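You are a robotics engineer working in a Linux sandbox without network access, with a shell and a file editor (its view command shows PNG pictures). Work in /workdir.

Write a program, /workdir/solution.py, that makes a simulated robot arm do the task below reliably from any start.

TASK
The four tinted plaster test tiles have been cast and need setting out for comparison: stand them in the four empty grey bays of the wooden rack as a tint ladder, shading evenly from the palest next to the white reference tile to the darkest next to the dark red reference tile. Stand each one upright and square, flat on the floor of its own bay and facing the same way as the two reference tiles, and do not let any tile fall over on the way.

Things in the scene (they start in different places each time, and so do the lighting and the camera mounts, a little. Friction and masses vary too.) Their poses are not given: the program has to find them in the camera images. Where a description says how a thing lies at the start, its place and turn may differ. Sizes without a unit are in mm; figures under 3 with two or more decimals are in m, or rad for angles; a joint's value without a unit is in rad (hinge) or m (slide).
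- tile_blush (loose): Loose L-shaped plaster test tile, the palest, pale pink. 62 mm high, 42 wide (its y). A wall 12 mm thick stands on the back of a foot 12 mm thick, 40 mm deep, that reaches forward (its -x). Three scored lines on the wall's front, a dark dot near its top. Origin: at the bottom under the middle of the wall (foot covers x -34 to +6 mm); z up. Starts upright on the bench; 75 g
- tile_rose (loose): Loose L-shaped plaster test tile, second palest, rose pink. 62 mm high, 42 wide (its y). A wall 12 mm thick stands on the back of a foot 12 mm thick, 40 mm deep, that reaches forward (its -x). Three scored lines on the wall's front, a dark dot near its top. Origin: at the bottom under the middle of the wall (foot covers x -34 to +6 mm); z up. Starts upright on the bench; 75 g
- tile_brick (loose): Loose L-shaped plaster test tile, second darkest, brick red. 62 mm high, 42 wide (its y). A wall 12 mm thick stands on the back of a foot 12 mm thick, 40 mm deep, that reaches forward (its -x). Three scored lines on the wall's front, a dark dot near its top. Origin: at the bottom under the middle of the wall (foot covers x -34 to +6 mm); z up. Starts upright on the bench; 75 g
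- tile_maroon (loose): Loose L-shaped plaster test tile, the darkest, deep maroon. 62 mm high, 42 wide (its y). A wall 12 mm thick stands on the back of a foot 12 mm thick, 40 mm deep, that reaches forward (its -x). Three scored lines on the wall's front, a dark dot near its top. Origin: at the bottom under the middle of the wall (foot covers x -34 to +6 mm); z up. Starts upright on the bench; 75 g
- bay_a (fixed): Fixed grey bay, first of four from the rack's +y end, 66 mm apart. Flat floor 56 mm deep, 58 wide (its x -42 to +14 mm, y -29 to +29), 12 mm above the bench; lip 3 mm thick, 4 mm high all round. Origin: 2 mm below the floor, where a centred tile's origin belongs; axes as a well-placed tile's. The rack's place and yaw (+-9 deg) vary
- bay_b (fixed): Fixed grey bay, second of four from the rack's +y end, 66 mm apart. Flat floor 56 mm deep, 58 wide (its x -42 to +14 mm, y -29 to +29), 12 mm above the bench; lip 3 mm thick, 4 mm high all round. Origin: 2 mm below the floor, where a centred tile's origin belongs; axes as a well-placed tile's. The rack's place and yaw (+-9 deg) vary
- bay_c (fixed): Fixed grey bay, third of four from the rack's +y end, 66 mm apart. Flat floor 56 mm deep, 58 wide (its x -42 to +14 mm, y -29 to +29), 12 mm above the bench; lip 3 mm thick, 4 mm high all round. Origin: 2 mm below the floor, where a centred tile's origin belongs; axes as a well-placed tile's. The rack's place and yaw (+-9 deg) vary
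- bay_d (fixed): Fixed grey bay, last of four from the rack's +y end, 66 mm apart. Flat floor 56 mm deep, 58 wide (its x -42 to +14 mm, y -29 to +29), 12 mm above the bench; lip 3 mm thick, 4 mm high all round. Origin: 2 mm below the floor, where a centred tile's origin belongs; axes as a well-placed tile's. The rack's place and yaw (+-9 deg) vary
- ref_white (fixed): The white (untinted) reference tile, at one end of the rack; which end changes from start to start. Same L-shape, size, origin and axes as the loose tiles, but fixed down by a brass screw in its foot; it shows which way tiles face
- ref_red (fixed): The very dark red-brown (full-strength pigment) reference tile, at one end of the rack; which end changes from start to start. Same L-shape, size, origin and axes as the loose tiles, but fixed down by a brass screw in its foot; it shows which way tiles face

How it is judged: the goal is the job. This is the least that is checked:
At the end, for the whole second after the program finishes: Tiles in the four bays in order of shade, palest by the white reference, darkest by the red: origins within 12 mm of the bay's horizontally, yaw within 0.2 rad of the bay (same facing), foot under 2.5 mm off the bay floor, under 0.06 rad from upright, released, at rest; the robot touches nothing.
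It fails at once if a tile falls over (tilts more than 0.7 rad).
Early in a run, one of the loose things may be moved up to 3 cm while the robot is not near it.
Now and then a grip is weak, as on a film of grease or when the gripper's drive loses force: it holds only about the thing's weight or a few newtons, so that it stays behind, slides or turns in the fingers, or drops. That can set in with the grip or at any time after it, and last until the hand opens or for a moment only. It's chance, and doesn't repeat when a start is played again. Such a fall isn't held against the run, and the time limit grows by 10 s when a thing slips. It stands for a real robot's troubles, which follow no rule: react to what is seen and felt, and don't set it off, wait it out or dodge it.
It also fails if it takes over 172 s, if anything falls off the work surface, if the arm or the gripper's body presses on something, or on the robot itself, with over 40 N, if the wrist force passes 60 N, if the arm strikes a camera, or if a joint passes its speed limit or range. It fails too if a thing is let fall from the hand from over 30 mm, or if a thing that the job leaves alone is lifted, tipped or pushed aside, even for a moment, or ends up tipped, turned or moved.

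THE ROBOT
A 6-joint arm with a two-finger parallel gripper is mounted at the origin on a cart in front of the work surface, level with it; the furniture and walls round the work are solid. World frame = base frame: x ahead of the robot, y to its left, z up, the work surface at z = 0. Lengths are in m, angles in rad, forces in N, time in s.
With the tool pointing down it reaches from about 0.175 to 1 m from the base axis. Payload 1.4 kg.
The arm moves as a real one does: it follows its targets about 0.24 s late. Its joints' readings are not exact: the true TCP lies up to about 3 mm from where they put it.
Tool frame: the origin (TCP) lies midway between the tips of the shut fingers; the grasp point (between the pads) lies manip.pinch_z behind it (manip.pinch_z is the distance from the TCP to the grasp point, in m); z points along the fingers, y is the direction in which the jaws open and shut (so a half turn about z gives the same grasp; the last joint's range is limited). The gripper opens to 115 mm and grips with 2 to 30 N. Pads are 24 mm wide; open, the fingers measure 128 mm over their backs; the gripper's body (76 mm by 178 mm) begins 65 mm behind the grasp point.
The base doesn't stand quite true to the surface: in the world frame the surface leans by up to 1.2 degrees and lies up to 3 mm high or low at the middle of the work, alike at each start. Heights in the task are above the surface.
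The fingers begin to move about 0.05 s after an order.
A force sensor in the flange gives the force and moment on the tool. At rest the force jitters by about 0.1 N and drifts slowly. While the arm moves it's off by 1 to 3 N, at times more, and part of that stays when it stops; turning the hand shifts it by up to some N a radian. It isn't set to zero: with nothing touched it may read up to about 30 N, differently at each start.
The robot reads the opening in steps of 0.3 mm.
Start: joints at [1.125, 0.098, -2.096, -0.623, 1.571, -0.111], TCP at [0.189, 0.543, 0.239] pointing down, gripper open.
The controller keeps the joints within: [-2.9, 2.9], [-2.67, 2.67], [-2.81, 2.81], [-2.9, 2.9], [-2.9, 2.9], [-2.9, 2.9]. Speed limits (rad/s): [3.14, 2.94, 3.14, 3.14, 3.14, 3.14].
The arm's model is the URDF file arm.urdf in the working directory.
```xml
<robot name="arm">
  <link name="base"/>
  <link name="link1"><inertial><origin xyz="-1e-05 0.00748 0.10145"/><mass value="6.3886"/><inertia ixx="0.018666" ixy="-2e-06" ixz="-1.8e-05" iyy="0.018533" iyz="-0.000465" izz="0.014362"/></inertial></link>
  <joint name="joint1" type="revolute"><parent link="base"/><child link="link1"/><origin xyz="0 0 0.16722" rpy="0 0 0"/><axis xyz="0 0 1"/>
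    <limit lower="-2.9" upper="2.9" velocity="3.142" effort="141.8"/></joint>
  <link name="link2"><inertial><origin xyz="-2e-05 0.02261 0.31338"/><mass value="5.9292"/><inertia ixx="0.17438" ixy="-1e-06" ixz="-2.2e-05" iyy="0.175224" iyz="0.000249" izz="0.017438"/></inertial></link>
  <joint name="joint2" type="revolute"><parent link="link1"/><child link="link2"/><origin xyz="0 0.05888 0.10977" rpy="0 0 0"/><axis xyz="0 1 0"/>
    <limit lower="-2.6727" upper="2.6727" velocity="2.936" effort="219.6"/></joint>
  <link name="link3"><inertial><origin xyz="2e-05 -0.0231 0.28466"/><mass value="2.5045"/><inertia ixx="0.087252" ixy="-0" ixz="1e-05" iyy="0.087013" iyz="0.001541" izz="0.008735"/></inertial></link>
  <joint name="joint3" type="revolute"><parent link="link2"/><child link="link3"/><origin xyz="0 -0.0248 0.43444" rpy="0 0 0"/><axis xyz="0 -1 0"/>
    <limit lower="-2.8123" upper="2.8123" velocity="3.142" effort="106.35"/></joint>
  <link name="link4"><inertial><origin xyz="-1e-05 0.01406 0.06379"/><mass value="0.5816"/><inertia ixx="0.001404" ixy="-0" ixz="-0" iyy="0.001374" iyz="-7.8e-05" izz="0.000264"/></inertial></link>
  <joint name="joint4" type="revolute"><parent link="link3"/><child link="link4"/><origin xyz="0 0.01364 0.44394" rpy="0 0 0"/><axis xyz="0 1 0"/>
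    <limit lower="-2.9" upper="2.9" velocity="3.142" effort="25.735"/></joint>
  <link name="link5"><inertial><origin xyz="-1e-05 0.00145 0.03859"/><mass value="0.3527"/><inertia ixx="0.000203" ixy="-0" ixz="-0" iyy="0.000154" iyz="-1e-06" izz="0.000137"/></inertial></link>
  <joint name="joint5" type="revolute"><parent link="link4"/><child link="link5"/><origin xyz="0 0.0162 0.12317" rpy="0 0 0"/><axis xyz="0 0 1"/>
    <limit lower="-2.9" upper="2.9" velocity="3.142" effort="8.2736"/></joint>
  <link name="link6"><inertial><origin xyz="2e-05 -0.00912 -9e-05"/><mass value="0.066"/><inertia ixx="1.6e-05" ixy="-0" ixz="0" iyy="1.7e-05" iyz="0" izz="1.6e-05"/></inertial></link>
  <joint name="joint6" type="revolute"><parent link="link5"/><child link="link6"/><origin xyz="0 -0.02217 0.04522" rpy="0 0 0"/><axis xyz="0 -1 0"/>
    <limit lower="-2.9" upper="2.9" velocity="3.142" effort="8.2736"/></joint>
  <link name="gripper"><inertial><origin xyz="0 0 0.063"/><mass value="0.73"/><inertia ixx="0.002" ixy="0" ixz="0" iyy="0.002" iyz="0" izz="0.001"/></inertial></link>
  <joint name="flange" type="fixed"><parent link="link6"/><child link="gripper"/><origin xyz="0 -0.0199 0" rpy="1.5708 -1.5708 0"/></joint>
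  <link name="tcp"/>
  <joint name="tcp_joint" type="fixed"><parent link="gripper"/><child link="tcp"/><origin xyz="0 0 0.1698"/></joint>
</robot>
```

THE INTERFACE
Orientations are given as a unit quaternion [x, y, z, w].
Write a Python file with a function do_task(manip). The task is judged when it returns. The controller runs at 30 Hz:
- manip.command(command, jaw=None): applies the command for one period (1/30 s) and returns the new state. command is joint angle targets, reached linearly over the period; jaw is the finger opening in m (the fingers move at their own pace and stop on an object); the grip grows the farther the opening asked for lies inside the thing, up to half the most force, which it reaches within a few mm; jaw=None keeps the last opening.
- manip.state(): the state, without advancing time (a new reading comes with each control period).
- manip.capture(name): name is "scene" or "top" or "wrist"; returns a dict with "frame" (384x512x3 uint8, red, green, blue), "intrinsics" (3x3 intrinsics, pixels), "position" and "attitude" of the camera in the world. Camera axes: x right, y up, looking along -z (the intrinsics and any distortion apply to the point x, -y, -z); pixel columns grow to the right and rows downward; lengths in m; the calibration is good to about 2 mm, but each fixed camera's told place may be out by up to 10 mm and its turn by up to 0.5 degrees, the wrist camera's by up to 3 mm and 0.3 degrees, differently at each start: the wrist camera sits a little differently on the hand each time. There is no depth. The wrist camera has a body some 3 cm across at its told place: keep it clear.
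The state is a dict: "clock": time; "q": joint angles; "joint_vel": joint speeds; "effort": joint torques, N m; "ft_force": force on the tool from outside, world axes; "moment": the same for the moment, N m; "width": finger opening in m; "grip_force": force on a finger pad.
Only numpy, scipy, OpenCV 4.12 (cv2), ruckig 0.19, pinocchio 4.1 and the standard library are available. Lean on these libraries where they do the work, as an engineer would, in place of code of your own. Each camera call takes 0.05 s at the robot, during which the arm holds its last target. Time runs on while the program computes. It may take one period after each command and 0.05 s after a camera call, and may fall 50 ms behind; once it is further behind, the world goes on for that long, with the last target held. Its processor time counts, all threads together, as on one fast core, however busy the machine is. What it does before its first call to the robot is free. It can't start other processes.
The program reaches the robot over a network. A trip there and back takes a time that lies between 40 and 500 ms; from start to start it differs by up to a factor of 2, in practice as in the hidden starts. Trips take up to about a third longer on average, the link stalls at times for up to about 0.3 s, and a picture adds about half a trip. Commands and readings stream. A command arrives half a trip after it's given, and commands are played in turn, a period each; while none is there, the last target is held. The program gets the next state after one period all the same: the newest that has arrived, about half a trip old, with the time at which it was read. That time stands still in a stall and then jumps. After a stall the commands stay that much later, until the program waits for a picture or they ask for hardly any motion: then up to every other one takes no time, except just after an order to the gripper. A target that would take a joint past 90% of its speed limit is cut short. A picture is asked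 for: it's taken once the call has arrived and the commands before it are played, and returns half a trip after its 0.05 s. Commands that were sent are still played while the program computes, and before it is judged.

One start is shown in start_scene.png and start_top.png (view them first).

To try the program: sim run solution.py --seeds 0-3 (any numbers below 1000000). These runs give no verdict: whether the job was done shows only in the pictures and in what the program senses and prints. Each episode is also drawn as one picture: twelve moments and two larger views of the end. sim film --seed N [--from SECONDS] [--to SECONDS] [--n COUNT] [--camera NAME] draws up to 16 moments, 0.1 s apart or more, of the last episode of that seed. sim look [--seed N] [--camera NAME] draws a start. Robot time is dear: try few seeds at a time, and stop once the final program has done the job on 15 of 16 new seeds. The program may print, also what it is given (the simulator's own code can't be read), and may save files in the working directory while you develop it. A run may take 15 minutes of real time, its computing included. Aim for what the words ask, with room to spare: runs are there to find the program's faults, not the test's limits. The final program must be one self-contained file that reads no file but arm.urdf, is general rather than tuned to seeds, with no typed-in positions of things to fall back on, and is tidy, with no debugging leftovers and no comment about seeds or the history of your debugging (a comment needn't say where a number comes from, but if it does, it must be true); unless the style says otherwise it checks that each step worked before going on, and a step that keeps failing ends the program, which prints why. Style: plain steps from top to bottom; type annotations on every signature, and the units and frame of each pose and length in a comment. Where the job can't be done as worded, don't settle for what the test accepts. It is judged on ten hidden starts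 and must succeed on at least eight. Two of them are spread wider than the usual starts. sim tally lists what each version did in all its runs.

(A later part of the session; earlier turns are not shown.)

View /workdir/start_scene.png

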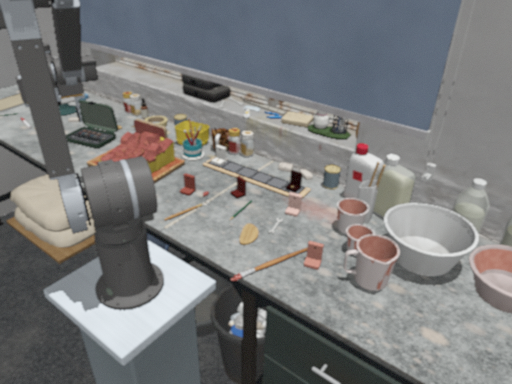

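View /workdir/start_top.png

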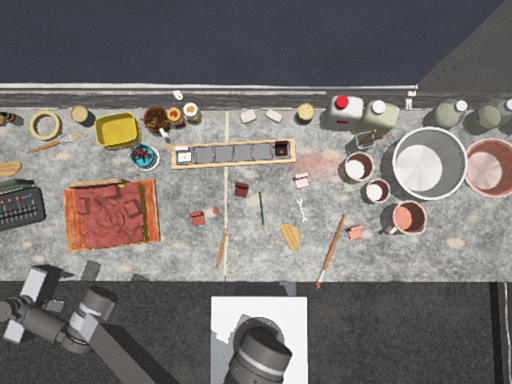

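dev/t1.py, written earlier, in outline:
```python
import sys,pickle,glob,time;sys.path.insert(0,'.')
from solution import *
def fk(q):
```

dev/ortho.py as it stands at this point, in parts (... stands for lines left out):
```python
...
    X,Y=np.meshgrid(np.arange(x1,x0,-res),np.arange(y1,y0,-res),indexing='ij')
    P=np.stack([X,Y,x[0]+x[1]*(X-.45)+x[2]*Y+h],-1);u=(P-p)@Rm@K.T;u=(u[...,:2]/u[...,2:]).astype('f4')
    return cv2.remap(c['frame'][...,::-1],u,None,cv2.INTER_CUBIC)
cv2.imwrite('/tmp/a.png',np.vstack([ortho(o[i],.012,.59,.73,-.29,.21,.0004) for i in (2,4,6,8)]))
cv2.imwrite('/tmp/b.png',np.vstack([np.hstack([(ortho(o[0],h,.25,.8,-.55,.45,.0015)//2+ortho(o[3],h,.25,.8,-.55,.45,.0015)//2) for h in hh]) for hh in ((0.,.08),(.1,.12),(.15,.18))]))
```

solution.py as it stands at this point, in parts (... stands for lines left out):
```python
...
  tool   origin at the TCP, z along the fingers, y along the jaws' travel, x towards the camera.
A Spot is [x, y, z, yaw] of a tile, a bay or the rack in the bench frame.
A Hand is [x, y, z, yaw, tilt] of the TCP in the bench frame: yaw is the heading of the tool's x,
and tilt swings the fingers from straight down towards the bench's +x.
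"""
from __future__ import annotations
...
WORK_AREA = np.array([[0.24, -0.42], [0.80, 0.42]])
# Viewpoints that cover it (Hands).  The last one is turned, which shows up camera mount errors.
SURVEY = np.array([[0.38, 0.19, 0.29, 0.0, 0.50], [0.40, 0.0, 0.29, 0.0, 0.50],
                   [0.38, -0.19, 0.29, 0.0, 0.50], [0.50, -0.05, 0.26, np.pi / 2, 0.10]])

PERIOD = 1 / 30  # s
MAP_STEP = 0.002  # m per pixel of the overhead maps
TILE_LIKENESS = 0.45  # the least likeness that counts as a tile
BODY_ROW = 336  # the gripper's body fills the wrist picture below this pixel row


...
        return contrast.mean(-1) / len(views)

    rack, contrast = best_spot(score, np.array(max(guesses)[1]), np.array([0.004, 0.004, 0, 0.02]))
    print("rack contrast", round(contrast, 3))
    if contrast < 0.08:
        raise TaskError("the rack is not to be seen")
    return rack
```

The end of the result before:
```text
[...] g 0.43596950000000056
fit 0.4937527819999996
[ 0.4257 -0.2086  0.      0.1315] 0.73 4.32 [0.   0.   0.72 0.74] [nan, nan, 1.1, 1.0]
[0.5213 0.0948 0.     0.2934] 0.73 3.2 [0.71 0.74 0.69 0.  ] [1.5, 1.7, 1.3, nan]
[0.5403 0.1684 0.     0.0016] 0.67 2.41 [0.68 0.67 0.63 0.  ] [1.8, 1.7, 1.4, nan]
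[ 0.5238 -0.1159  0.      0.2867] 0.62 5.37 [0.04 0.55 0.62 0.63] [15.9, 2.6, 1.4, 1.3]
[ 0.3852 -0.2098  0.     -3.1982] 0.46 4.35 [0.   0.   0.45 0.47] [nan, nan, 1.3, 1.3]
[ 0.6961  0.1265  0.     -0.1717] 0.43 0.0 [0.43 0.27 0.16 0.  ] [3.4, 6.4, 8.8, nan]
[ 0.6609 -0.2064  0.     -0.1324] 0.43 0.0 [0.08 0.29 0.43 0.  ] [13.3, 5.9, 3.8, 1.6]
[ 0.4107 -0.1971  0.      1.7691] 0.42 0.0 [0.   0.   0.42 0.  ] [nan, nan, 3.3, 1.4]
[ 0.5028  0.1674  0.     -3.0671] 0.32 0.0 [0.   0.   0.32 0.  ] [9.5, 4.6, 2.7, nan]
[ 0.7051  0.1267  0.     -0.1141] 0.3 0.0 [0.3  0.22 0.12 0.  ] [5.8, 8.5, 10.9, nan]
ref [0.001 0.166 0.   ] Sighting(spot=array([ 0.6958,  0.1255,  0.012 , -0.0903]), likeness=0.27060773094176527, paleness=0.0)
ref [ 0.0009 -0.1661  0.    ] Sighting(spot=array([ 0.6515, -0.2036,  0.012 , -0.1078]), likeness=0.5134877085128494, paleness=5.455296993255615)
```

```bash
cd /workdir; python3 - <<'E'
s=open('solution.py').read()
s=s.replace("and tilt swings the fingers from straight down towards the bench's +x.","and tilt swings the fingers from straight down towards that heading.")
s=s.replace('''    print("rack contrast", round(contrast, 3))
''','')
s=s.replace("[0.50, -0.05, 0.26, np.pi / 2, 0.10]","[0.52, -0.06, 0.26, np.pi / 2, 0.25]")
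s=s.replace("TILE_LIKENESS = 0.45  # the least likeness that counts as a tile\n",'''TILE_LIKENESS = 0.48  # the least likeness that counts as a tile
''')
s=s.replace('''PERIOD = 1 / 30  # s
''','''# Heights and jaw openings, m.
LOOK_Z = 0.135  # TCP above the bench when travelling empty and looking closely
GRASP_Z = 0.040  # TCP above the underside of the tile it pinches
CARRY_Z = 0.036  # a carried tile's underside above the bench: low, so that a slip is a short drop
HURDLE_Z = 0.095  # the same, where it has to pass over other tiles
JAW_WIDE, JAW_NARROW = 0.100, 0.040
# Limits of a move: speed (m/s), acceleration (m/s2), turning speed (rad/s).
FAST, CAREFUL, SLOW, CREEP = (0.35, 0.9, 1.5), (0.15, 0.5, 0.9), (0.04, 0.3, 0.5), (0.007, 0.2, 0.5)
TRIES = 4  # per tile

PERIOD = 1 / 30  # s
''')
s+='''

def distance(first: Spot, second: Spot) -> float:
    """Horizontal distance (m) between the middles of two tiles' footprints."""
    return float(np.linalg.norm((shifted(first, MIDDLE) - shifted(second, MIDDLE))[:2]))


def distinct(sightings: list[Sighting]) -> list[Sighting]:
    """The convincing sightings, best first, without those that overlap a better one."""
    kept: list[Sighting] = []
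    for sighting in sorted(sightings, key=lambda s: -s.likeness):
        if sighting.likeness >= TILE_LIKENESS and all(distance(sighting.spot, k.spot) > 0.042 for k in kept):
            kept.append(sighting)
    return kept


def on_rack(rack: Spot, spot: Spot) -> bool:
    """Whether the middle of a tile at the spot is over the rack."""
    x, y, _ = in_frame(rack, shifted(spot, MIDDLE))
    return abs(x - MIDDLE) < 0.045 and abs(y) < SLOT_Y[0] + 0.05


def find_loose_tiles(views: list[View], rack: Spot) -> list[Sighting]:
    """Up to four tiles on the bench, palest first."""
    sightings = []
    for group in (views, views[:2], views[2:]):  # a tile moved meanwhile is still sharp in one half
        guesses = [guess for guess in tile_guesses(group, WORK_AREA, 0.0, 14) if not on_rack(rack, guess)]
        sightings += [fit_tile(group, guess) for guess in guesses[:8]]
    return sorted(distinct(sightings)[:4], key=lambda s: -s.paleness)


def find_near(views: list[View], spot: Spot, reach: float) -> list[Sighting]:
    """Tiles standing at the spot's height and within reach (m) of it along x and y, best first."""
    area = spot[:2] + np.array([[-1], [1]]) * (reach + 0.04)
    guesses = [spot] + tile_guesses(views, area, spot[2], 5)
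    return distinct([fit_tile(views, guess) for guess in guesses if np.abs(guess[:2] - spot[:2]).max() < reach])


def bays_from_white(views: list[View], rack: Spot) -> list[Spot]:
    """The spots of the four bays, starting next to the white reference tile."""
    slots = [shifted(rack, y=y) for y in SLOT_Y]
    first, last = (np.median(np.concatenate([on_top_faces(view, slot, view.colour) for view in views])[:, 1])
                   for slot in (slots[0], slots[-1]))
    if not max(first, last) > 2 * min(first, last):
        raise TaskError("cannot tell the white reference tile from the red one")
    return slots[1:-1] if first > last else slots[-2:0:-1]


# ---------------------------------------------------------------- the arm

class Arm:
    """Straight-line moves of the TCP in the bench frame, the gripper and the wrist camera."""

    def __init__(self, manip: Any) -> None:
        self.model = pin.buildModelFromUrdf("arm.urdf")
        self.data = self.model.createData()
        self.tcp = self.model.getFrameId("tcp")
        self.manip = manip
        self.state: State = manip.state()
        self.q = np.array(self.state["q"])  # rad, the last joint target
        self.jaw = JAW_WIDE  # m, the opening asked for
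        self.bench = np.eye(4)  # the bench frame in the world frame
        self.mount = np.eye(4)  # the true camera in the told camera frame
        tool = self.tool_pose(self.q)
        self.hand: Hand = np.array([*tool[:3, 3], np.arctan2(tool[1, 0], tool[0, 0]), 0.0])  # the last target

    def tool_pose(self, q: Array) -> Array:
        """The tool's 4x4 pose in the world frame (m) at joint angles q (rad)."""
        pin.framesForwardKinematics(self.model, self.data, np.asarray(q))
        return self.data.oMf[self.tcp].homogeneous

    def joints_for(self, hand: Hand) -> Array:
        """Joint angles (rad) for a hand pose close to the last target."""
        turn = Rotation.from_euler("ZYX", [hand[3], -hand[4], np.pi]).as_matrix()
        goal = pin.SE3(self.bench @ transform(turn, hand[:3]))
        q = self.q.copy()
        for _ in range(20):
            error = pin.log6(pin.SE3(self.tool_pose(q)).actInv(goal)).vector
            if np.linalg.norm(error) < 1e-6 and np.all(np.abs(q) < self.model.upperPositionLimit - 0.01):
                return q
            q += np.linalg.solve(pin.computeFrameJacobian(self.model, self.data, q, self.tcp), error)
        raise TaskError(f"the arm cannot reach {np.round(hand, 3)}")

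    def height(self) -> float:
        """The TCP's measured height above the bench, m."""
        return float((np.linalg.inv(self.bench) @ self.tool_pose(self.state["q"]))[2, 3])

    def step(self) -> None:
        """Send the current targets for one period."""
        self.state = self.manip.command(self.q, self.jaw)

    def move(self, goal: Hand, limits: tuple[float, float, float],
             stop_if: Callable[[], bool] = lambda: False) -> bool:
        """Move in a straight line; brake and return False as soon as stop_if() holds."""
        speed, acceleration, turning = limits
        planner, now, following = ruckig.Ruckig(5, PERIOD), ruckig.InputParameter(5), ruckig.OutputParameter(5)
        now.current_position, now.target_position = list(self.hand), list(goal)
        now.max_velocity = [speed] * 3 + [turning] * 2
        now.max_acceleration = [acceleration] * 3 + [3 * turning] * 2
        now.max_jerk = [8 * limit for limit in now.max_acceleration]
        now.synchronization = ruckig.Synchronization.Phase
        stopped, result = False, ruckig.Result.Working
        while result == ruckig.Result.Working:
            result = planner.update(now, following)
            following.pass_to_input(now)
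            self.hand = np.array(following.new_position)
            self.q = self.joints_for(self.hand)
            self.step()
            if not stopped and stop_if():
                stopped, now.control_interface = True, ruckig.ControlInterface.Velocity
        return not stopped

    def move_z(self, z: float, limits: tuple[float, float, float],
               stop_if: Callable[[], bool] = lambda: False) -> bool:
        """Move straight up or down until the TCP is z (m) above the bench."""
        return self.move(np.array([*self.hand[:2], z, *self.hand[3:]]), limits, stop_if)

    def settle(self, tolerance: float = 0.002) -> None:
        """Wait until the joints have come within the tolerance (rad) of their targets, or stay put."""
        for _ in range(60):
            if np.abs(self.state["q"] - self.q).max() < tolerance:
                return
            self.step()

    def set_jaw(self, opening: float) -> None:
        """Move the fingers and wait until they have reached the opening (m) or gripped something."""
        self.jaw = opening
        for _ in range(60):
            self.step()
            if abs(self.state["width"] - opening) < 0.002 or (opening == 0 and self.state["grip_force"] > 10):
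                return

    def mean_force(self) -> Array:
        """The wrist force (N, world axes) averaged over a short rest."""
        readings = []
        for _ in range(5):
            self.step()
            readings.append(self.state["ft_force"])
        return np.mean(readings, axis=0)

    def use_calibration(self, bench: Array, mount: Array) -> None:
        """Adopt the measured bench frame and camera mount, easing the arm into the new frame."""
        self.bench, self.mount = bench, mount
        for self.q in np.linspace(self.q, self.joints_for(self.hand), 8):
            self.step()

    def picture(self) -> Picture:
        """A wrist picture taken at rest, with a mask "free" of the pixels clear of the gripper."""
        self.settle(0.004)
        picture = dict(self.manip.capture("wrist"))
        self.state = self.manip.state()
        picture["free"] = finger_free(picture, self.tool_pose(self.q), self.state["width"])
        return picture

    def view(self) -> View:
        """A calibrated wrist picture taken at rest."""
        return View(self.picture(), self.bench, self.mount)


# ---------------------------------------------------------------- routes

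def footprint(spots: Array) -> Array:
    """Corners (..., 4, 2) of the footprints of tiles at spots (..., 4); m, bench frame."""
    corners = np.array([(x, y, 0) for x in (TOE, BACK) for y in (-HALF_WIDTH, HALF_WIDTH)])
    return placed(spots, corners)[..., :2]


def clearance(route: list[Spot], obstacle: Spot) -> float:
    """The least horizontal gap (m) between a tile carried along the route and a standing one."""
    path = np.vstack([np.linspace(start, end, 25) for start, end in zip(route, route[1:])])
    angles = np.linspace(0, 2 * np.pi, 24, endpoint=False)
    axes = np.array([np.cos(angles), np.sin(angles)])
    return float(((footprint(path) @ axes).min(1) - (footprint(obstacle) @ axes).max(0)).max(1).min())


def low_route(start: Spot, bay: Spot, obstacles: list[tuple[Spot, float]]) -> list[Spot] | None:
    """The shortest way into a bay from the front that keeps each obstacle's margin (m), if any."""
    if distance(start, bay) < 0.03:
        return [start, bay]
    porch = shifted(bay, -0.062)
    turned = np.append(start[:3], bay[3] + wrap(start[3] - bay[3]))
    low, high = np.minimum(start, porch), np.maximum(start, porch)
    routes = [[turned, porch, bay]]
    routes += [[turned, np.array([x, y, 0, bay[3]]), porch, bay]
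               for x in np.arange(max(low[0] - 0.10, 0.33), high[0], 0.02)
               for y in np.arange(low[1] - 0.02, high[1] + 0.021, 0.02)]
    routes.sort(key=lambda route: np.linalg.norm(np.diff(route, axis=0)[:, :2], axis=1).sum() + 0.01 * len(route))
    return next((route for route in routes
                 if all(clearance(route, spot) > margin for spot, margin in obstacles)), None)


# ---------------------------------------------------------------- the job

@dataclass
class Tile:
    """What is known of one loose tile."""
    name: str
    spot: Spot  # where it was last seen
    bay: Spot  # where it belongs
    fresh: bool = True  # seen since the last tile was carried
    tries: int = 0

    def seated(self) -> bool:
        """Whether it stands square in its bay, clear of the lip."""
        corners = np.array([in_frame(self.bay, np.append(corner, 0)) for corner in footprint(self.spot)])
        return bool(np.abs(corners[:, 0] - MIDDLE).max() < 0.026 and np.abs(corners[:, 1]).max() < 0.027
                    and abs(wrap(self.spot[3] - self.bay[3])) < 0.08)


def survey(arm: Arm) -> tuple[Spot, list[Tile]]:
    """Look over the bench, calibrate, and find the rack and the four tiles."""
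    for _ in range(3):
        pictures = []
        for hand in SURVEY:
            arm.move(hand, FAST)
            pictures.append(arm.picture())
        arm.use_calibration(*calibrate(pictures))
        views = [View(picture, arm.bench, arm.mount) for picture in pictures]
        rack = find_rack(views)
        sightings = find_loose_tiles(views, rack)
        print("DEV", arm.state["clock"], rack, sightings)
        if len(sightings) == 4 and np.diff([s.paleness for s in sightings]).max() < -0.25:
            return rack, [Tile(name, sighting.spot, bay, fresh=False)
                          for name, sighting, bay in zip(NAMES, sightings, bays_from_white(views, rack))]
    raise TaskError("cannot find four tiles of different shades")


def hand_at(spot: Spot, side: int, z: float) -> Hand:
    """The hand over a tile's wall, z (m) above the bench, with the camera on the tile's +y or -y side."""
    return np.array([*spot[:2], z, wrap(spot[3] + side * np.pi / 2), 0.0])


def camera_side(arm: Arm, spot: Spot) -> int:
    """The side to keep the camera on: within the wrist's range, and away from the bench's crowded ends."""
    def cost(side: int) -> float:
        yaw = hand_at(spot, side, 0)[3]
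        out_of_range = abs(np.arctan2(spot[1], spot[0]) - yaw) > 2.6
        outwards = abs(spot[1] + 0.075 * np.sin(yaw)) > 0.25
        return 100 * out_of_range + 10 * outwards + abs(yaw - arm.hand[3])
    return min((1, -1), key=cost)


def look_at(arm: Arm, spot: Spot, side: int) -> View:
    """A close view of the spot, from a little in front of it."""
    arm.jaw = JAW_WIDE
    arm.move(hand_at(shifted(spot, -0.03), side, LOOK_Z), FAST)
    return arm.view()


def locate(arm: Arm, rack: Spot, tile: Tile, tiles: list[Tile], side: int, reach: float) -> None:
    """Find the tile within reach (m) of where it should be, and confirm the others that show."""
    others = [other for other in tiles if other is not tile]
    taken = [other.spot for other in others] + [shifted(rack, y=y) for y in SLOT_Y[[0, -1]]]
    for offset in ((0, 0), (-0.04, 0.03), (0.0, -0.04)):
        view = look_at(arm, shifted(tile.spot, *offset), side)
        found = [sighting for z in (0.0, FLOOR)
                 for sighting in find_near([view], np.array([*tile.spot[:2], z, tile.spot[3]]), reach)
                 if on_rack(rack, sighting.spot) == (z > 0)
                 and all(distance(sighting.spot, spot) > 0.04 for spot in taken)]
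        print("DEV", arm.state["clock"], tile.name, tile.spot, found)
        if found:
            tile.spot, tile.fresh = distinct(found)[0].spot, True
            for other in others:
                other.fresh |= likeness(view, other.spot) >= TILE_LIKENESS
            return
    raise TaskError(f"the {tile.name} tile is not to be seen standing where it should be")


def route_for(rack: Spot, tile: Tile, tiles: list[Tile]) -> list[Spot] | None:
    """A low route for the tile, with a wide berth round tiles that may have been moved."""
    obstacles = [(other.spot, 0.012 if other.fresh or other.seated() else 0.04) for other in tiles if other is not tile]
    return low_route(tile.spot, tile.bay, obstacles + [(shifted(rack, y=y), 0.012) for y in SLOT_Y[[0, -1]]])


def holding(arm: Arm) -> bool:
    """Whether the fingers have a tile's wall between them."""
    return abs(arm.state["width"] - (BACK - FRONT)) < 0.004


def let_go(arm: Arm) -> None:
    """Open the fingers and rise clear of the tiles."""
    arm.set_jaw(JAW_NARROW)
    arm.move_z(max(LOOK_Z - 0.03, arm.hand[2]), FAST)


def grasp(arm: Arm, tile: Tile, side: int) -> bool:
    """Pinch the tile's wall from above; whether that gave a firm grip."""
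    arm.jaw = JAW_NARROW
    arm.move(hand_at(tile.spot, side, tile.spot[2] + WALL_TOP + 0.025), CAREFUL)
    arm.settle(0.006)
    rest = arm.state["ft_force"]
    if not arm.move_z(tile.spot[2] + GRASP_Z, CAREFUL, lambda: arm.state["ft_force"][2] - rest[2] > 8):
        return False
    arm.settle(0.004)
    arm.set_jaw(0.0)
    return holding(arm) and arm.state["grip_force"] > 10


def set_down(arm: Arm, floor: float) -> None:
    """Lower the held tile until the wrist feels the floor (m above the bench), then ease off."""
    rest = arm.mean_force()
    if arm.move_z(floor + GRASP_Z + 0.004, SLOW, lambda: arm.state["ft_force"][2] - rest[2] > 5):
        arm.move_z(floor + GRASP_Z - 0.003, CREEP, lambda: arm.state["ft_force"][2] - rest[2] > 3)
    print("DEV set down", arm.state["clock"], arm.height() - floor, arm.hand[2] - floor, arm.state["ft_force"] - rest)
    arm.settle()
    print("DEV set down", arm.state["clock"], arm.height() - floor, arm.hand[2] - floor, arm.state["ft_force"] - rest)


def carry(arm: Arm, tile: Tile, side: int, route: list[Spot], z: float) -> bool:
    """Lift the held tile to z (m above the bench) and take it along the route; False if it slips out."""
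    def lost() -> bool:
        return not holding(arm)

    arm.view()
    if not arm.move_z(z + GRASP_Z, CAREFUL, lost):
        return False
    arm.view()
    for spot in route[1:]:
        if not arm.move(hand_at(spot, side, z + GRASP_Z), CAREFUL, lost):
            return False
    arm.view()
    return holding(arm)


def transfer(arm: Arm, rack: Spot, tile: Tile, tiles: list[Tile]) -> None:
    """One try at taking a tile to its bay, ending with a look at where it then stands."""
    side = camera_side(arm, tile.spot)
    locate(arm, rack, tile, tiles, side, 0.05)
    route = route_for(rack, tile, tiles)
    print("DEV route", route)
    if not grasp(arm, tile, side):
        print(f"no firm grip on the {tile.name} tile")
        let_go(arm)
        return
    arrived = carry(arm, tile, side, route or [tile.spot, tile.bay], CARRY_Z if route else HURDLE_Z)
    if arrived:
        set_down(arm, FLOOR)
    else:
        print(f"the {tile.name} tile slipped out of the fingers")
    tile.spot = np.array([*arm.hand[:2], 0.0, wrap(arm.hand[3] - side * np.pi / 2)])
    let_go(arm)
    for other in tiles:
        other.fresh = False
    locate(arm, rack, tile, tiles, side, 0.03 if arrived else 0.14)
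    print("DEV result", tile.name, in_frame(tile.bay, tile.spot), tile.spot[3] - tile.bay[3], tile.seated())


def do_task(manip: Any) -> None:
    """Survey the bench, then move tiles until each has been seen seated in its bay."""
    arm = Arm(manip)
    try:
        rack, tiles = survey(arm)
        while waiting := [tile for tile in tiles if not tile.seated()]:
            tile = min(waiting, key=lambda t: (route_for(rack, t, tiles) is None,
                                               np.linalg.norm(t.spot[:2] - arm.hand[:2])))
            if tile.tries == TRIES:
                raise TaskError(f"the {tile.name} tile is not in its bay after {TRIES} tries")
            tile.tries += 1
            transfer(arm, rack, tile, tiles)
        print("all four tiles stand in their bays")
    except TaskError as error:
        print(f"stopped: {error}")
'''
open('solution.py','w').write(s)
E
cat > dev/mk.sh <<'E'
#!/bin/bash
# builds dev/rec.py = solution + recorder
cat solution.py > dev/rec.py
cat >> dev/rec.py <<'X'

import pickle
np.set_printoptions(precision=4,suppress=True,linewidth=200)
_task=do_task
class Rec:
    def __init__(s,m): s.m=m;s.log=[];s.pics=[];s.pinch_z=m.pinch_z
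    def state(s): return s.m.state()
    def command(s,q,j=None):
        r=s.m.command(q,j);s.log.append((np.array(q),j,r));return r
    def capture(s,n):
        c=s.m.capture(n);s.pics.append(dict(c,state=s.m.state(),qc=s.log[-1][0] if s.log else None));return c
def do_task(manip):
    r=Rec(manip)
    try: _task(r)
    finally:
        k=int(abs(r.log[0][2]['ft_force'][0])*1e4)
        pickle.dump((r.log,r.pics),open(f'data/r_{k}.pkl','wb'));print('saved',k)
X
E
chmod +x dev/mk.sh; dev/mk.sh; sim run dev/rec.py --seeds 5
```

```text
seed 5: ran (78.07 s, 3.15 s of it while the program computed)
  peaks (forces smoothed over 0.04 s; joint_speed as a share of its limit): {'wrist_N': 29.88, 'joint_speed': 0.36}
  printed:
    DEV 9.5 [ 0.6735 -0.0458  0.012  -0.0691] [Sighting(spot=array([ 0.4779, -0.2155,  0.    , -0.1594]), likeness=0.6917120010934458, paleness=5.525899410247803), Sighting(spot=array([0.5206, 0.1562, 0.    , 0.3044]), likeness=0.7375019951059877, paleness=4.628628730773926), Sighting(spot=array([ 0.5358, -0.1076,  0.    , -0.006 ]), likeness=0.7890316857030335, paleness=3.912923574447632), Sighting(spot=array([ 0.5213, -0.0293,  0.    ,  0.2105]), likeness=0.7651377494751336, paleness=2.552133083343506)]
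    DEV 12.3333 maroon [ 0.5213 -0.0293  0.      0.2105] [Sighting(spot=array([ 0.5217, -0.0303,  0.    ,  0.1955]), likeness=0.674105979296166, paleness=2.189152240753174)]
    DEV route [array([ 0.5217, -0.0303,  0.    ,  0.1955]), array([ 0.6185,  0.0572,  0.012 , -0.0691]), array([ 0.6803,  0.0529,  0.012 , -0.0691])]
    DEV set down 22.0 0.039570540132596824 0.037000000000000005 [ 0.2131 -0.0434  0.3067]
    DEV set down 24.0 0.0395080487755803 0.037000000000000005 [-2.2446  0.0921 10.3727]
    DEV 26.5 maroon [ 0.6803  0.0529  0.     -0.0691] [Sighting(spot=array([ 0.683 ,  0.0532,  0.012 , -0.0408]), likeness=0.6369679550743983, paleness=2.1377274990081787)]
    DEV result maroon [0.0027 0.0005 0.    ] 0.028348704346009113 True
    DEV 28.6917 brick [ 0.5358 -0.1076  0.     -0.006 ] [Sighting(spot=array([ 0.5361, -0.108 ,  0.    , -0.0054]), likeness=0.7056992726150674, paleness=3.0250132083892822)]
    DEV route [array([ 0.5361, -0.108 ,  0.    , -0.0054]), array([ 0.6139, -0.0086,  0.012 , -0.0691]), array([ 0.6758, -0.0129,  0.012 , -0.0691])]
    DEV set down 38.4417 0.04021396029482138 0.037000000000000005 [-0.186  -0.5373  0.0084]
    DEV set down 40.4417 0.03959575773446504 0.037000000000000005 [-2.329  -0.3505 11.1977]
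    DEV 42.9583 brick [ 0.6758 -0.0129  0.     -0.0691] [Sighting(spot=array([ 0.6783, -0.0128,  0.012 , -0.0424]), likeness=0.6822653175344742, paleness=2.9412646293640137)]
    DEV result brick [0.0025 0.0003 0.    ] 0.02670619712409171 True
    DEV 44.9583 rose [0.5206 0.1562 0.     0.3044] [Sighting(spot=array([0.5206, 0.1559, 0.    , 0.3579]), likeness=0.7040211590762582, paleness=4.457821846008301)]
    DEV route [array([0.5206, 0.1559, 0.    , 0.3579]), array([ 0.6094, -0.0745,  0.012 , -0.0691]), array([ 0.6712, -0.0788,  0.012 , -0.0691])]
    DEV set down 55.525 0.04041033732330665 0.037000000000000005 [-0.0232 -0.1801 -0.4211]
    DEV set down 57.525 0.03922802514725457 0.037000000000000005 [-1.7594  0.1794  9.7455]
    DEV 59.9917 rose [ 0.6712 -0.0788  0.     -0.0691] [Sighting(spot=array([ 0.6734, -0.0787,  0.012 , -0.0438]), likeness=0.6082942413439251, paleness=3.9447858333587646)]
    DEV result rose [0.0022 0.0002 0.    ] 0.025366629133412685 True
    DEV 62.1 blush [ 0.4779 -0.2155  0.     -0.1594] [Sighting(spot=array([ 0.4774, -0.216 ,  0.    , -0.1189]), likeness=0.651087653920573, paleness=4.617155075073242)]
    DEV route [array([ 0.4774, -0.216 ,  0.    , -0.1189]), array([ 0.6048, -0.1403,  0.012 , -0.0691]), array([ 0.6666, -0.1446,  0.012 , -0.0691])]
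    DEV set down 71.9167 0.03937878632947607 0.037000000000000005 [0.5088 0.1159 0.7604]
    DEV set down 73.9083 0.03929146919421274 0.037000000000000005 [-1.5682  0.6527 10.9227]
    DEV 76.3917 blush [ 0.6666 -0.1446  0.     -0.0691] [Sighting(spot=array([ 0.6691, -0.1445,  0.012 , -0.029 ]), likeness=0.5877958294894541, paleness=4.659479141235352)]
    DEV result blush [0.0024 0.0003 0.    ] 0.040177319430065486 True
    all four tiles stand in their bays
    saved 18491
seed 5 drawn, picture: /workdir/pics/film_5_5.png
1 run
```

View /workdir/pics/film_5_5.png

```bash
cd /workdir; cat > dev/show.py <<'E'
import sys,pickle;sys.path.insert(0,'.');sys.path.insert(0,'dev')
from t1 import *
log,pics=pickle.load(open(f'data/r_{sys.argv[1]}.pkl','rb'))
t0,t1=float(sys.argv[2]),float(sys.argv[3]);st=int(sys.argv[4])
for q,j,s in log[::st]:
    if t0<=s['clock']<=t1: print(round(s['clock'],2),(fk(q)[:3,3]*1000).round(1),(fk(s['q'])[:3,3]*1000).round(1),j,round(s['width']*1000,1),round(s['grip_force'],1),np.round(s['ft_force'],1))
ims=[]
for p in pics:
    if t0<=p['state']['clock']<=t1:
        im=p['frame'][...,::-1].copy();cv2.putText(im,str(round(p['state']['clock'],1)),(5,375),0,.7,(0,255,255),2);ims.append(im)
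while len(ims)%3 or not ims: ims.append(np.zeros((384,512,3),'u1'))
cv2.imwrite('/tmp/a.png',np.vstack([np.hstack(ims[i:i+3]) for i in range(0,len(ims),3)]))
E
python3 dev/show.py 18491 3 27 4 | tail -n 112
```

View /tmp/a.png

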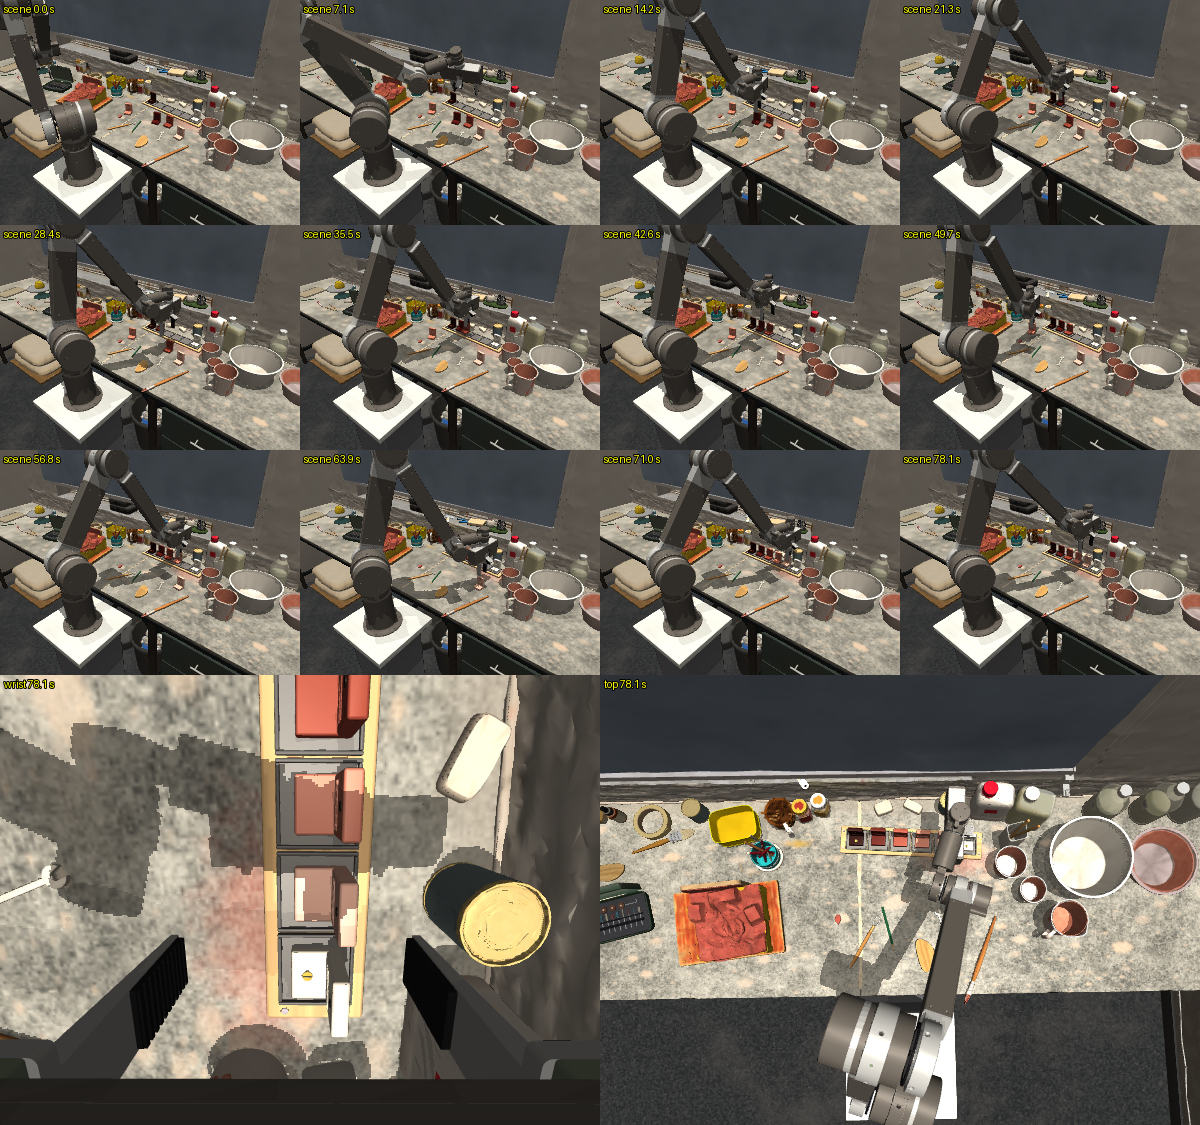

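```text
8.32 [520. -60. 260.] [519.  -61.2 259.9] 0.1 99.9 0.0 [  1.5 -11.8  -1.5]
9.25 [520. -60. 260.] [520. -60. 260.] 0.1 99.9 0.0 [  1.5 -12.1  -1.4]
9.28 [519.9 -62.3 259.6] [520. -60. 260.] 0.1 99.9 0.0 [  1.5 -12.2  -1.6]
10.59 [519.8 -64.  259.3] [519.8 -64.  259.4] 0.1 99.9 0.0 [  1.7 -12.   -2.1]
10.71 [518.6 -62.9 253.9] [519.8 -64.  259.4] 0.1 99.9 0.0 [  1.7 -11.9  -1.8]
10.87 [514.  -58.5 233.5] [519.8 -64.  259.4] 0.1 99.9 0.0 [  1.8 -12.   -2. ]
11.0 [506.3 -51.3 199. ] [520.  -64.5 258.9] 0.1 99.9 0.0 [  1.8 -12.1  -1.6]
11.13 [498.4 -43.8 163.7] [519.  -63.5 251.2] 0.1 99.9 0.0 [  1.5 -11.8  -0.7]
11.27 [493.4 -39.1 141.6] [514.6 -59.  230. ] 0.1 99.9 0.0 [  1.1 -10.5  -1.8]
11.4 [491.9 -37.7 134.9] [507.6 -52.1 198.9] 0.1 99.9 0.0 [  0.9 -11.2  -2.4]
11.52 [491.9 -37.6 134.7] [501.2 -46.1 172.1] 0.1 99.9 0.0 [  1.7 -10.8  -2.1]
11.66 [491.9 -37.6 134.7] [494.4 -40.5 147.3] 0.1 99.9 0.0 [  0.9 -10.8  -1.5]
11.77 [491.9 -37.6 134.7] [491.8 -38.5 138. ] 0.1 99.9 0.0 [ -0.  -11.4  -2.5]
11.93 [491.9 -37.6 134.7] [492.4 -38.2 136.2] 0.1 99.9 0.0 [  1.2 -11.1  -2. ]
12.5 [491.9 -37.6 134.7] [492.  -37.7 134.9] 0.04 99.9 0.0 [  1.1 -11.3  -2.1]
12.63 [493.8 -37.3 131.7] [491.9 -37.7 134.8] 0.04 99.9 0.0 [  1.  -11.3  -1.9]
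12.77 [500.8 -35.9 120.4] [491.9 -37.7 134.8] 0.04 94.7 0.0 [  0.8 -11.6  -1.6]
12.9 [511.  -33.8 104. ] [492.1 -37.5 134.2] 0.04 74.9 0.0 [  0.7 -11.2  -2. ]
13.01 [518.9 -32.2  91.3] [493.9 -37.1 131.3] 0.04 58.0 0.0 [  0.1 -11.7  -1.6]
13.15 [521.6 -31.7  87. ] [501.  -35.9 121.4] 0.04 41.6 0.0 [  0.2 -10.6  -2.4]
13.3 [521.6 -31.6  86.8] [510.1 -34.  104.7] 0.04 40.2 0.0 [  0.7 -10.4  -2.4]
13.43 [521.6 -31.6  86.8] [516.1 -32.5  92.4] 0.04 39.9 0.0 [  1.2 -11.4  -1.9]
13.56 [521.6 -31.6  86.8] [519.2 -31.9  88. ] 0.04 39.9 0.0 [  0.8 -11.1  -1.6]
13.68 [521.6 -31.6  86.2] [520.9 -31.8  88. ] 0.04 39.9 0.0 [  1.  -11.5  -1.9]
13.83 [521.6 -31.5  79.2] [521.7 -31.8  88.1] 0.04 39.9 0.0 [  1.1 -11.2  -2. ]
13.97 [521.6 -31.3  64.4] [521.8 -31.7  87.5] 0.04 39.9 0.0 [  1.1 -11.2  -1.4]
14.09 [521.7 -31.1  49. ] [522.2 -31.7  85.5] 0.04 39.9 0.0 [  0.6 -11.5  -1.5]
14.22 [521.7 -30.9  40.9] [522.8 -31.7  78. ] 0.04 39.9 0.0 [  1.2 -10.2  -1.2]
14.35 [521.7 -30.9  39.9] [522.5 -31.5  65.3] 0.04 39.9 0.0 [  1.2 -11.3  -2.6]
14.5 [521.7 -30.9  39.9] [521.2 -31.   49.7] 0.04 39.9 0.0 [  1.  -11.4  -1.8]
14.62 [521.7 -30.9  39.9] [520.6 -30.8  42.4] 0.04 39.9 0.0 [  1.5 -10.8  -2.1]
14.76 [521.7 -30.9  39.9] [521.1 -30.9  40.8] 0.04 39.9 0.0 [  1.  -11.5  -1.4]
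14.88 [521.7 -30.9  39.9] [521.6 -30.9  40.9] 0.0 39.9 0.0 [  0.7 -11.3  -1.4]
15.03 [521.7 -30.9  39.9] [521.8 -30.9  40.6] 0.0 39.9 0.0 [  0.7 -11.1  -1.1]
15.16 [521.7 -30.9  39.9] [521.7 -30.9  40.2] 0.0 27.8 0.0 [  0.5 -11.2  -1.5]
15.26 [521.7 -30.9  39.9] [521.7 -30.9  40. ] 0.0 12.3 0.0 [ -0.  -11.7  -1.7]
15.82 [521.7 -30.9  39.9] [521.9 -30.9  40. ] 0.0 12.1 15.0 [  0.2 -11.2   0.3]
15.93 [521.7 -31.   42.9] [521.9 -31.   40. ] 0.0 12.1 15.0 [ -0.1 -11.2   0.4]
16.09 [521.7 -31.1  53.8] [521.9 -31.   40. ] 0.0 12.1 15.0 [ -0.1 -10.9   0.4]
16.23 [521.6 -31.3  67.4] [521.6 -30.9  40. ] 0.0 12.1 15.0 [  0.7 -11.3  -2.9]
16.36 [521.6 -31.5  75. ] [521.1 -30.8  44.2] 0.0 12.1 15.0 [  1.  -11.4  -3.2]
16.48 [521.6 -31.5  75.8] [521.7 -30.9  54.8] 0.0 12.1 15.0 [  1.9 -11.4  -2.8]
16.62 [521.6 -31.5  75.8] [522.7 -31.1  67.6] 0.0 12.1 15.0 [  1.2 -10.9  -3.2]
16.75 [521.6 -31.5  75.8] [522.7 -31.1  74.2] 0.0 12.1 15.0 [  0.5 -11.4  -2.3]
16.89 [521.6 -31.5  75.8] [521.8 -31.2  74.9] 0.0 12.1 15.0 [  0.6 -11.6  -2.6]
17.32 [523.2 -30.   75.9] [521.5 -31.5  75.6] 0.0 12.1 15.0 [  0.9 -11.   -2.6]
17.46 [532.4 -21.8  76. ] [521.5 -31.5  75.7] 0.0 12.1 15.0 [  0.7 -11.2  -2.9]
17.6 [549.8  -6.   76.3] [521.5 -31.5  75.7] 0.0 12.1 15.0 [  0.7 -11.2  -3.1]
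17.71 [569.8  12.   76.6] [523.3 -30.   76.2] 0.0 12.1 15.0 [  0.5 -11.6  -3.8]
17.86 [589.8  30.1  76.9] [533.6 -21.3  76.8] 0.0 12.1 15.0 [  0.2 -13.   -4.2]
18.0 [607.3  46.   77.1] [550.2  -6.8  77. ] 0.0 12.1 15.0 [  1.2 -11.5  -3.2]
18.13 [616.7  54.5  77.3] [569.    9.9  77.2] 0.0 12.1 15.0 [  1.  -11.2  -2.5]
18.26 [618.4  56.   77.3] [587.1  26.1  77.4] 0.0 12.1 15.0 [  0.6 -10.2  -3.3]
18.4 [619.1  56.   77.3] [604.5  41.9  77.6] 0.0 12.1 15.0 [  1.3 -11.   -2.2]
18.52 [626.   55.5  77.3] [613.1  50.   77.6] 0.0 12.1 15.0 [  2.3 -11.6  -3.1]
18.66 [641.6  54.4  77.3] [616.5  54.   77.2] 0.0 12.1 15.0 [  1.1 -11.2  -3.1]
18.8 [660.8  53.1  77.3] [619.5  55.   77.3] 0.0 12.1 15.0 [  1.  -10.8  -2.9]
18.92 [674.8  52.1  77.3] [626.8  54.9  77.6] 0.0 12.1 15.0 [  0.6 -10.3  -2.8]
19.06 [680.   51.8  77.3] [641.4  54.6  77.6] 0.0 12.1 15.0 [  0.8 -10.2  -2.8]
19.18 [680.3  51.7  77.3] [656.7  54.2  77.3] 0.0 12.1 15.0 [ 0.9 -9.4 -3.2]
19.33 [680.3  51.7  77.3] [671.5  53.1  77.1] 0.0 12.1 15.0 [  1.8 -11.   -3.3]
19.44 [680.3  51.7  77.3] [676.4  52.4  76.8] 0.0 12.1 15.0 [  1.9 -11.2  -2.5]
19.6 [680.3  51.7  77.3] [678.7  52.   77.1] 0.0 12.1 15.0 [  1.9 -10.9  -2.7]
20.02 [680.3  51.7  77.3] [680.1  51.8  77.3] 0.0 12.1 15.0 [  2.  -11.3  -2.5]
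20.16 [680.3  51.7  77.1] [680.2  51.8  77.3] 0.0 12.1 15.0 [  1.6 -11.2  -2.6]
20.3 [680.3  51.8  74.3] [680.2  51.8  77.3] 0.0 12.1 15.0 [  1.6 -10.9  -2.4]
20.42 [680.3  51.9  69.1] [680.2  51.7  77.2] 0.0 12.1 15.0 [  1.7 -11.2  -2.6]
20.57 [680.3  51.9  63.8] [680.1  51.8  76.5] 0.0 12.1 15.0 [  2.  -10.9  -2. ]
20.68 [680.3  52.   58.8] [680.4  51.7  74.7] 0.0 12.1 15.0 [  1.5 -11.1  -2.6]
20.82 [680.3  52.   57.3] [680.4  51.7  70. ] 0.0 12.1 15.0 [  1.  -11.3  -3.2]
20.93 [680.3  52.1  57. ] [680.3  51.7  66.1] 0.0 12.1 15.0 [  1.6 -11.3  -2.5]
21.1 [680.3  52.1  56.1] [680.2  51.8  59.9] 0.0 12.1 15.0 [  1.9 -10.7  -2.2]
21.23 [680.3  52.1  55.2] [680.2  51.7  57.9] 0.0 12.1 15.0 [  2.3 -11.1  -2.5]
21.35 [680.3  52.1  54.2] [680.4  51.7  57.5] 0.0 12.1 15.0 [  2.1 -10.6  -2.4]
21.5 [680.3  52.1  53.3] [680.5  51.7  56.5] 0.0 12.1 15.0 [  1.9 -10.6  -2.2]
21.62 [680.3  52.1  52.4] [680.4  51.7  55.4] 0.0 12.1 15.0 [  2.  -10.7  -2.5]
21.77 [680.3  52.1  51.4] [680.3  51.8  54.3] 0.0 12.1 15.0 [  1.8 -10.9  -2.3]
21.89 [680.3  52.2  50.5] [680.3  52.   53.4] 0.0 12.1 15.0 [  1.9 -10.5  -2.7]
22.02 [680.3  52.2  50.3] [680.5  52.1  52.8] 0.0 12.1 15.0 [  1.6 -10.9  -0.2]
22.14 [680.3  52.2  50.3] [681.   52.1  52.8] 0.0 12.1 15.0 [  0.4 -10.6   3.7]
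22.3 [680.3  52.2  50.3] [681.9  52.1  52.8] 0.0 12.1 15.0 [  0.2 -10.3   6.9]
22.43 [680.3  52.2  50.3] [682.1  52.1  52.8] 0.0 12.1 15.0 [ -0.2 -10.5   8.1]
22.56 [680.3  52.2  50.3] [682.2  52.1  52.8] 0.0 12.1 15.0 [ -0.  -10.7   8. ]
22.68 [680.3  52.2  50.3] [682.2  52.1  52.8] 0.0 12.1 15.0 [ -0.3 -10.6   8.4]
22.82 [680.3  52.2  50.3] [682.2  52.1  52.8] 0.0 12.1 15.0 [ -0.6 -10.8   8.1]
22.97 [680.3  52.2  50.3] [682.2  52.1  52.8] 0.0 12.1 15.0 [ -0.6 -10.7   8.2]
23.08 [680.3  52.2  50.3] [682.2  52.1  52.8] 0.0 12.1 15.0 [ -0.4 -10.9   8.2]
23.23 [680.3  52.2  50.3] [682.2  52.1  52.8] 0.0 12.1 15.0 [ -0.6 -10.8   8.2]
23.36 [680.3  52.2  50.3] [682.2  52.1  52.8] 0.0 12.1 15.0 [ -0.4 -10.8   8.3]
23.5 [680.3  52.2  50.3] [682.2  52.1  52.8] 0.0 12.1 15.0 [ -0.2 -10.9   8.3]
23.63 [680.3  52.2  50.3] [682.2  52.1  52.8] 0.0 12.1 15.0 [ -0.6 -10.8   8.2]
23.77 [680.3  52.2  50.3] [682.2  52.1  52.8] 0.0 12.1 15.0 [ -0.2 -10.8   8.2]
23.86 [680.3  52.2  50.3] [682.2  52.1  52.8] 0.0 12.1 15.0 [ -0.7 -10.7   8.3]
24.03 [680.3  52.2  50.3] [682.2  52.1  52.8] 0.04 12.1 15.0 [ -0.7 -10.6   7.9]
24.17 [680.3  52.2  50.3] [682.2  52.1  52.8] 0.04 12.1 15.0 [ -0.5 -10.6   8.3]
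24.29 [680.3  52.2  50.3] [681.6  52.1  52. ] 0.04 16.4 0.0 [  1.9 -10.7  -1.3]
24.43 [680.3  52.2  50.3] [680.7  52.1  50.3] 0.04 35.0 0.0 [  1.5 -10.3  -1.8]
24.56 [680.3  52.2  50.3] [680.4  52.1  50. ] 0.04 39.6 0.0 [  1.4 -10.7  -2.1]
24.7 [680.3  52.1  55.7] [680.3  52.1  49.9] 0.04 39.9 0.0 [  1.4 -10.6  -2.1]
24.82 [680.3  51.8  74.8] [680.2  52.1  49.9] 0.04 39.9 0.0 [  1.7 -10.7  -2. ]
24.97 [680.3  51.4  96.4] [679.7  52.2  49.7] 0.04 39.9 0.0 [  1.7 -10.5  -2.1]
25.1 [680.3  51.3 105.8] [678.8  52.2  56.1] 0.04 39.9 0.0 [  2.3 -11.4  -2.5]
25.23 [680.2  51.3 106.3] [679.4  52.2  73.1] 0.1 39.9 0.0 [  1.7 -11.5  -2.4]
25.37 [674.8  51.6 111.7] [680.9  52.1  94.7] 0.1 39.9 0.0 [  1.7 -10.4  -1.1]
25.49 [660.2  52.4 126.4] [676.9  52.1  98.9] 0.1 44.5 0.0 [  6.3 -10.  -19.8]
25.62 [650.9  52.9 135.7] [675.2  52.   99.3] 0.1 62.3 0.0 [  6.5  -9.7 -24. ]
25.77 [650.3  52.9 136.3] [668.5  51.9 106.4] 0.1 86.1 0.0 [  2.8 -10.4  -0.2]
25.9 [650.3  52.9 136.3] [665.6  52.  129.8] 0.1 99.0 0.0 [  0.8 -10.8  -2. ]
26.01 [650.3  52.9 136.3] [658.3  52.1 137.9] 0.1 99.9 0.0 [  1.9 -11.1  -1.9]
26.14 [650.3  52.9 136.3] [653.1  52.3 137.3] 0.1 99.9 0.0 [  1.1 -10.7  -1.4]
26.82 [649.2  51.7 136.2] [650.4  52.9 136.2] 0.1 99.9 0.0 [  1.7 -10.7  -1.7]
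27.0 [638.1  39.2 136. ] [650.3  52.9 136.2] 0.1 99.9 0.0 [  1.9 -10.6  -1.7]
```

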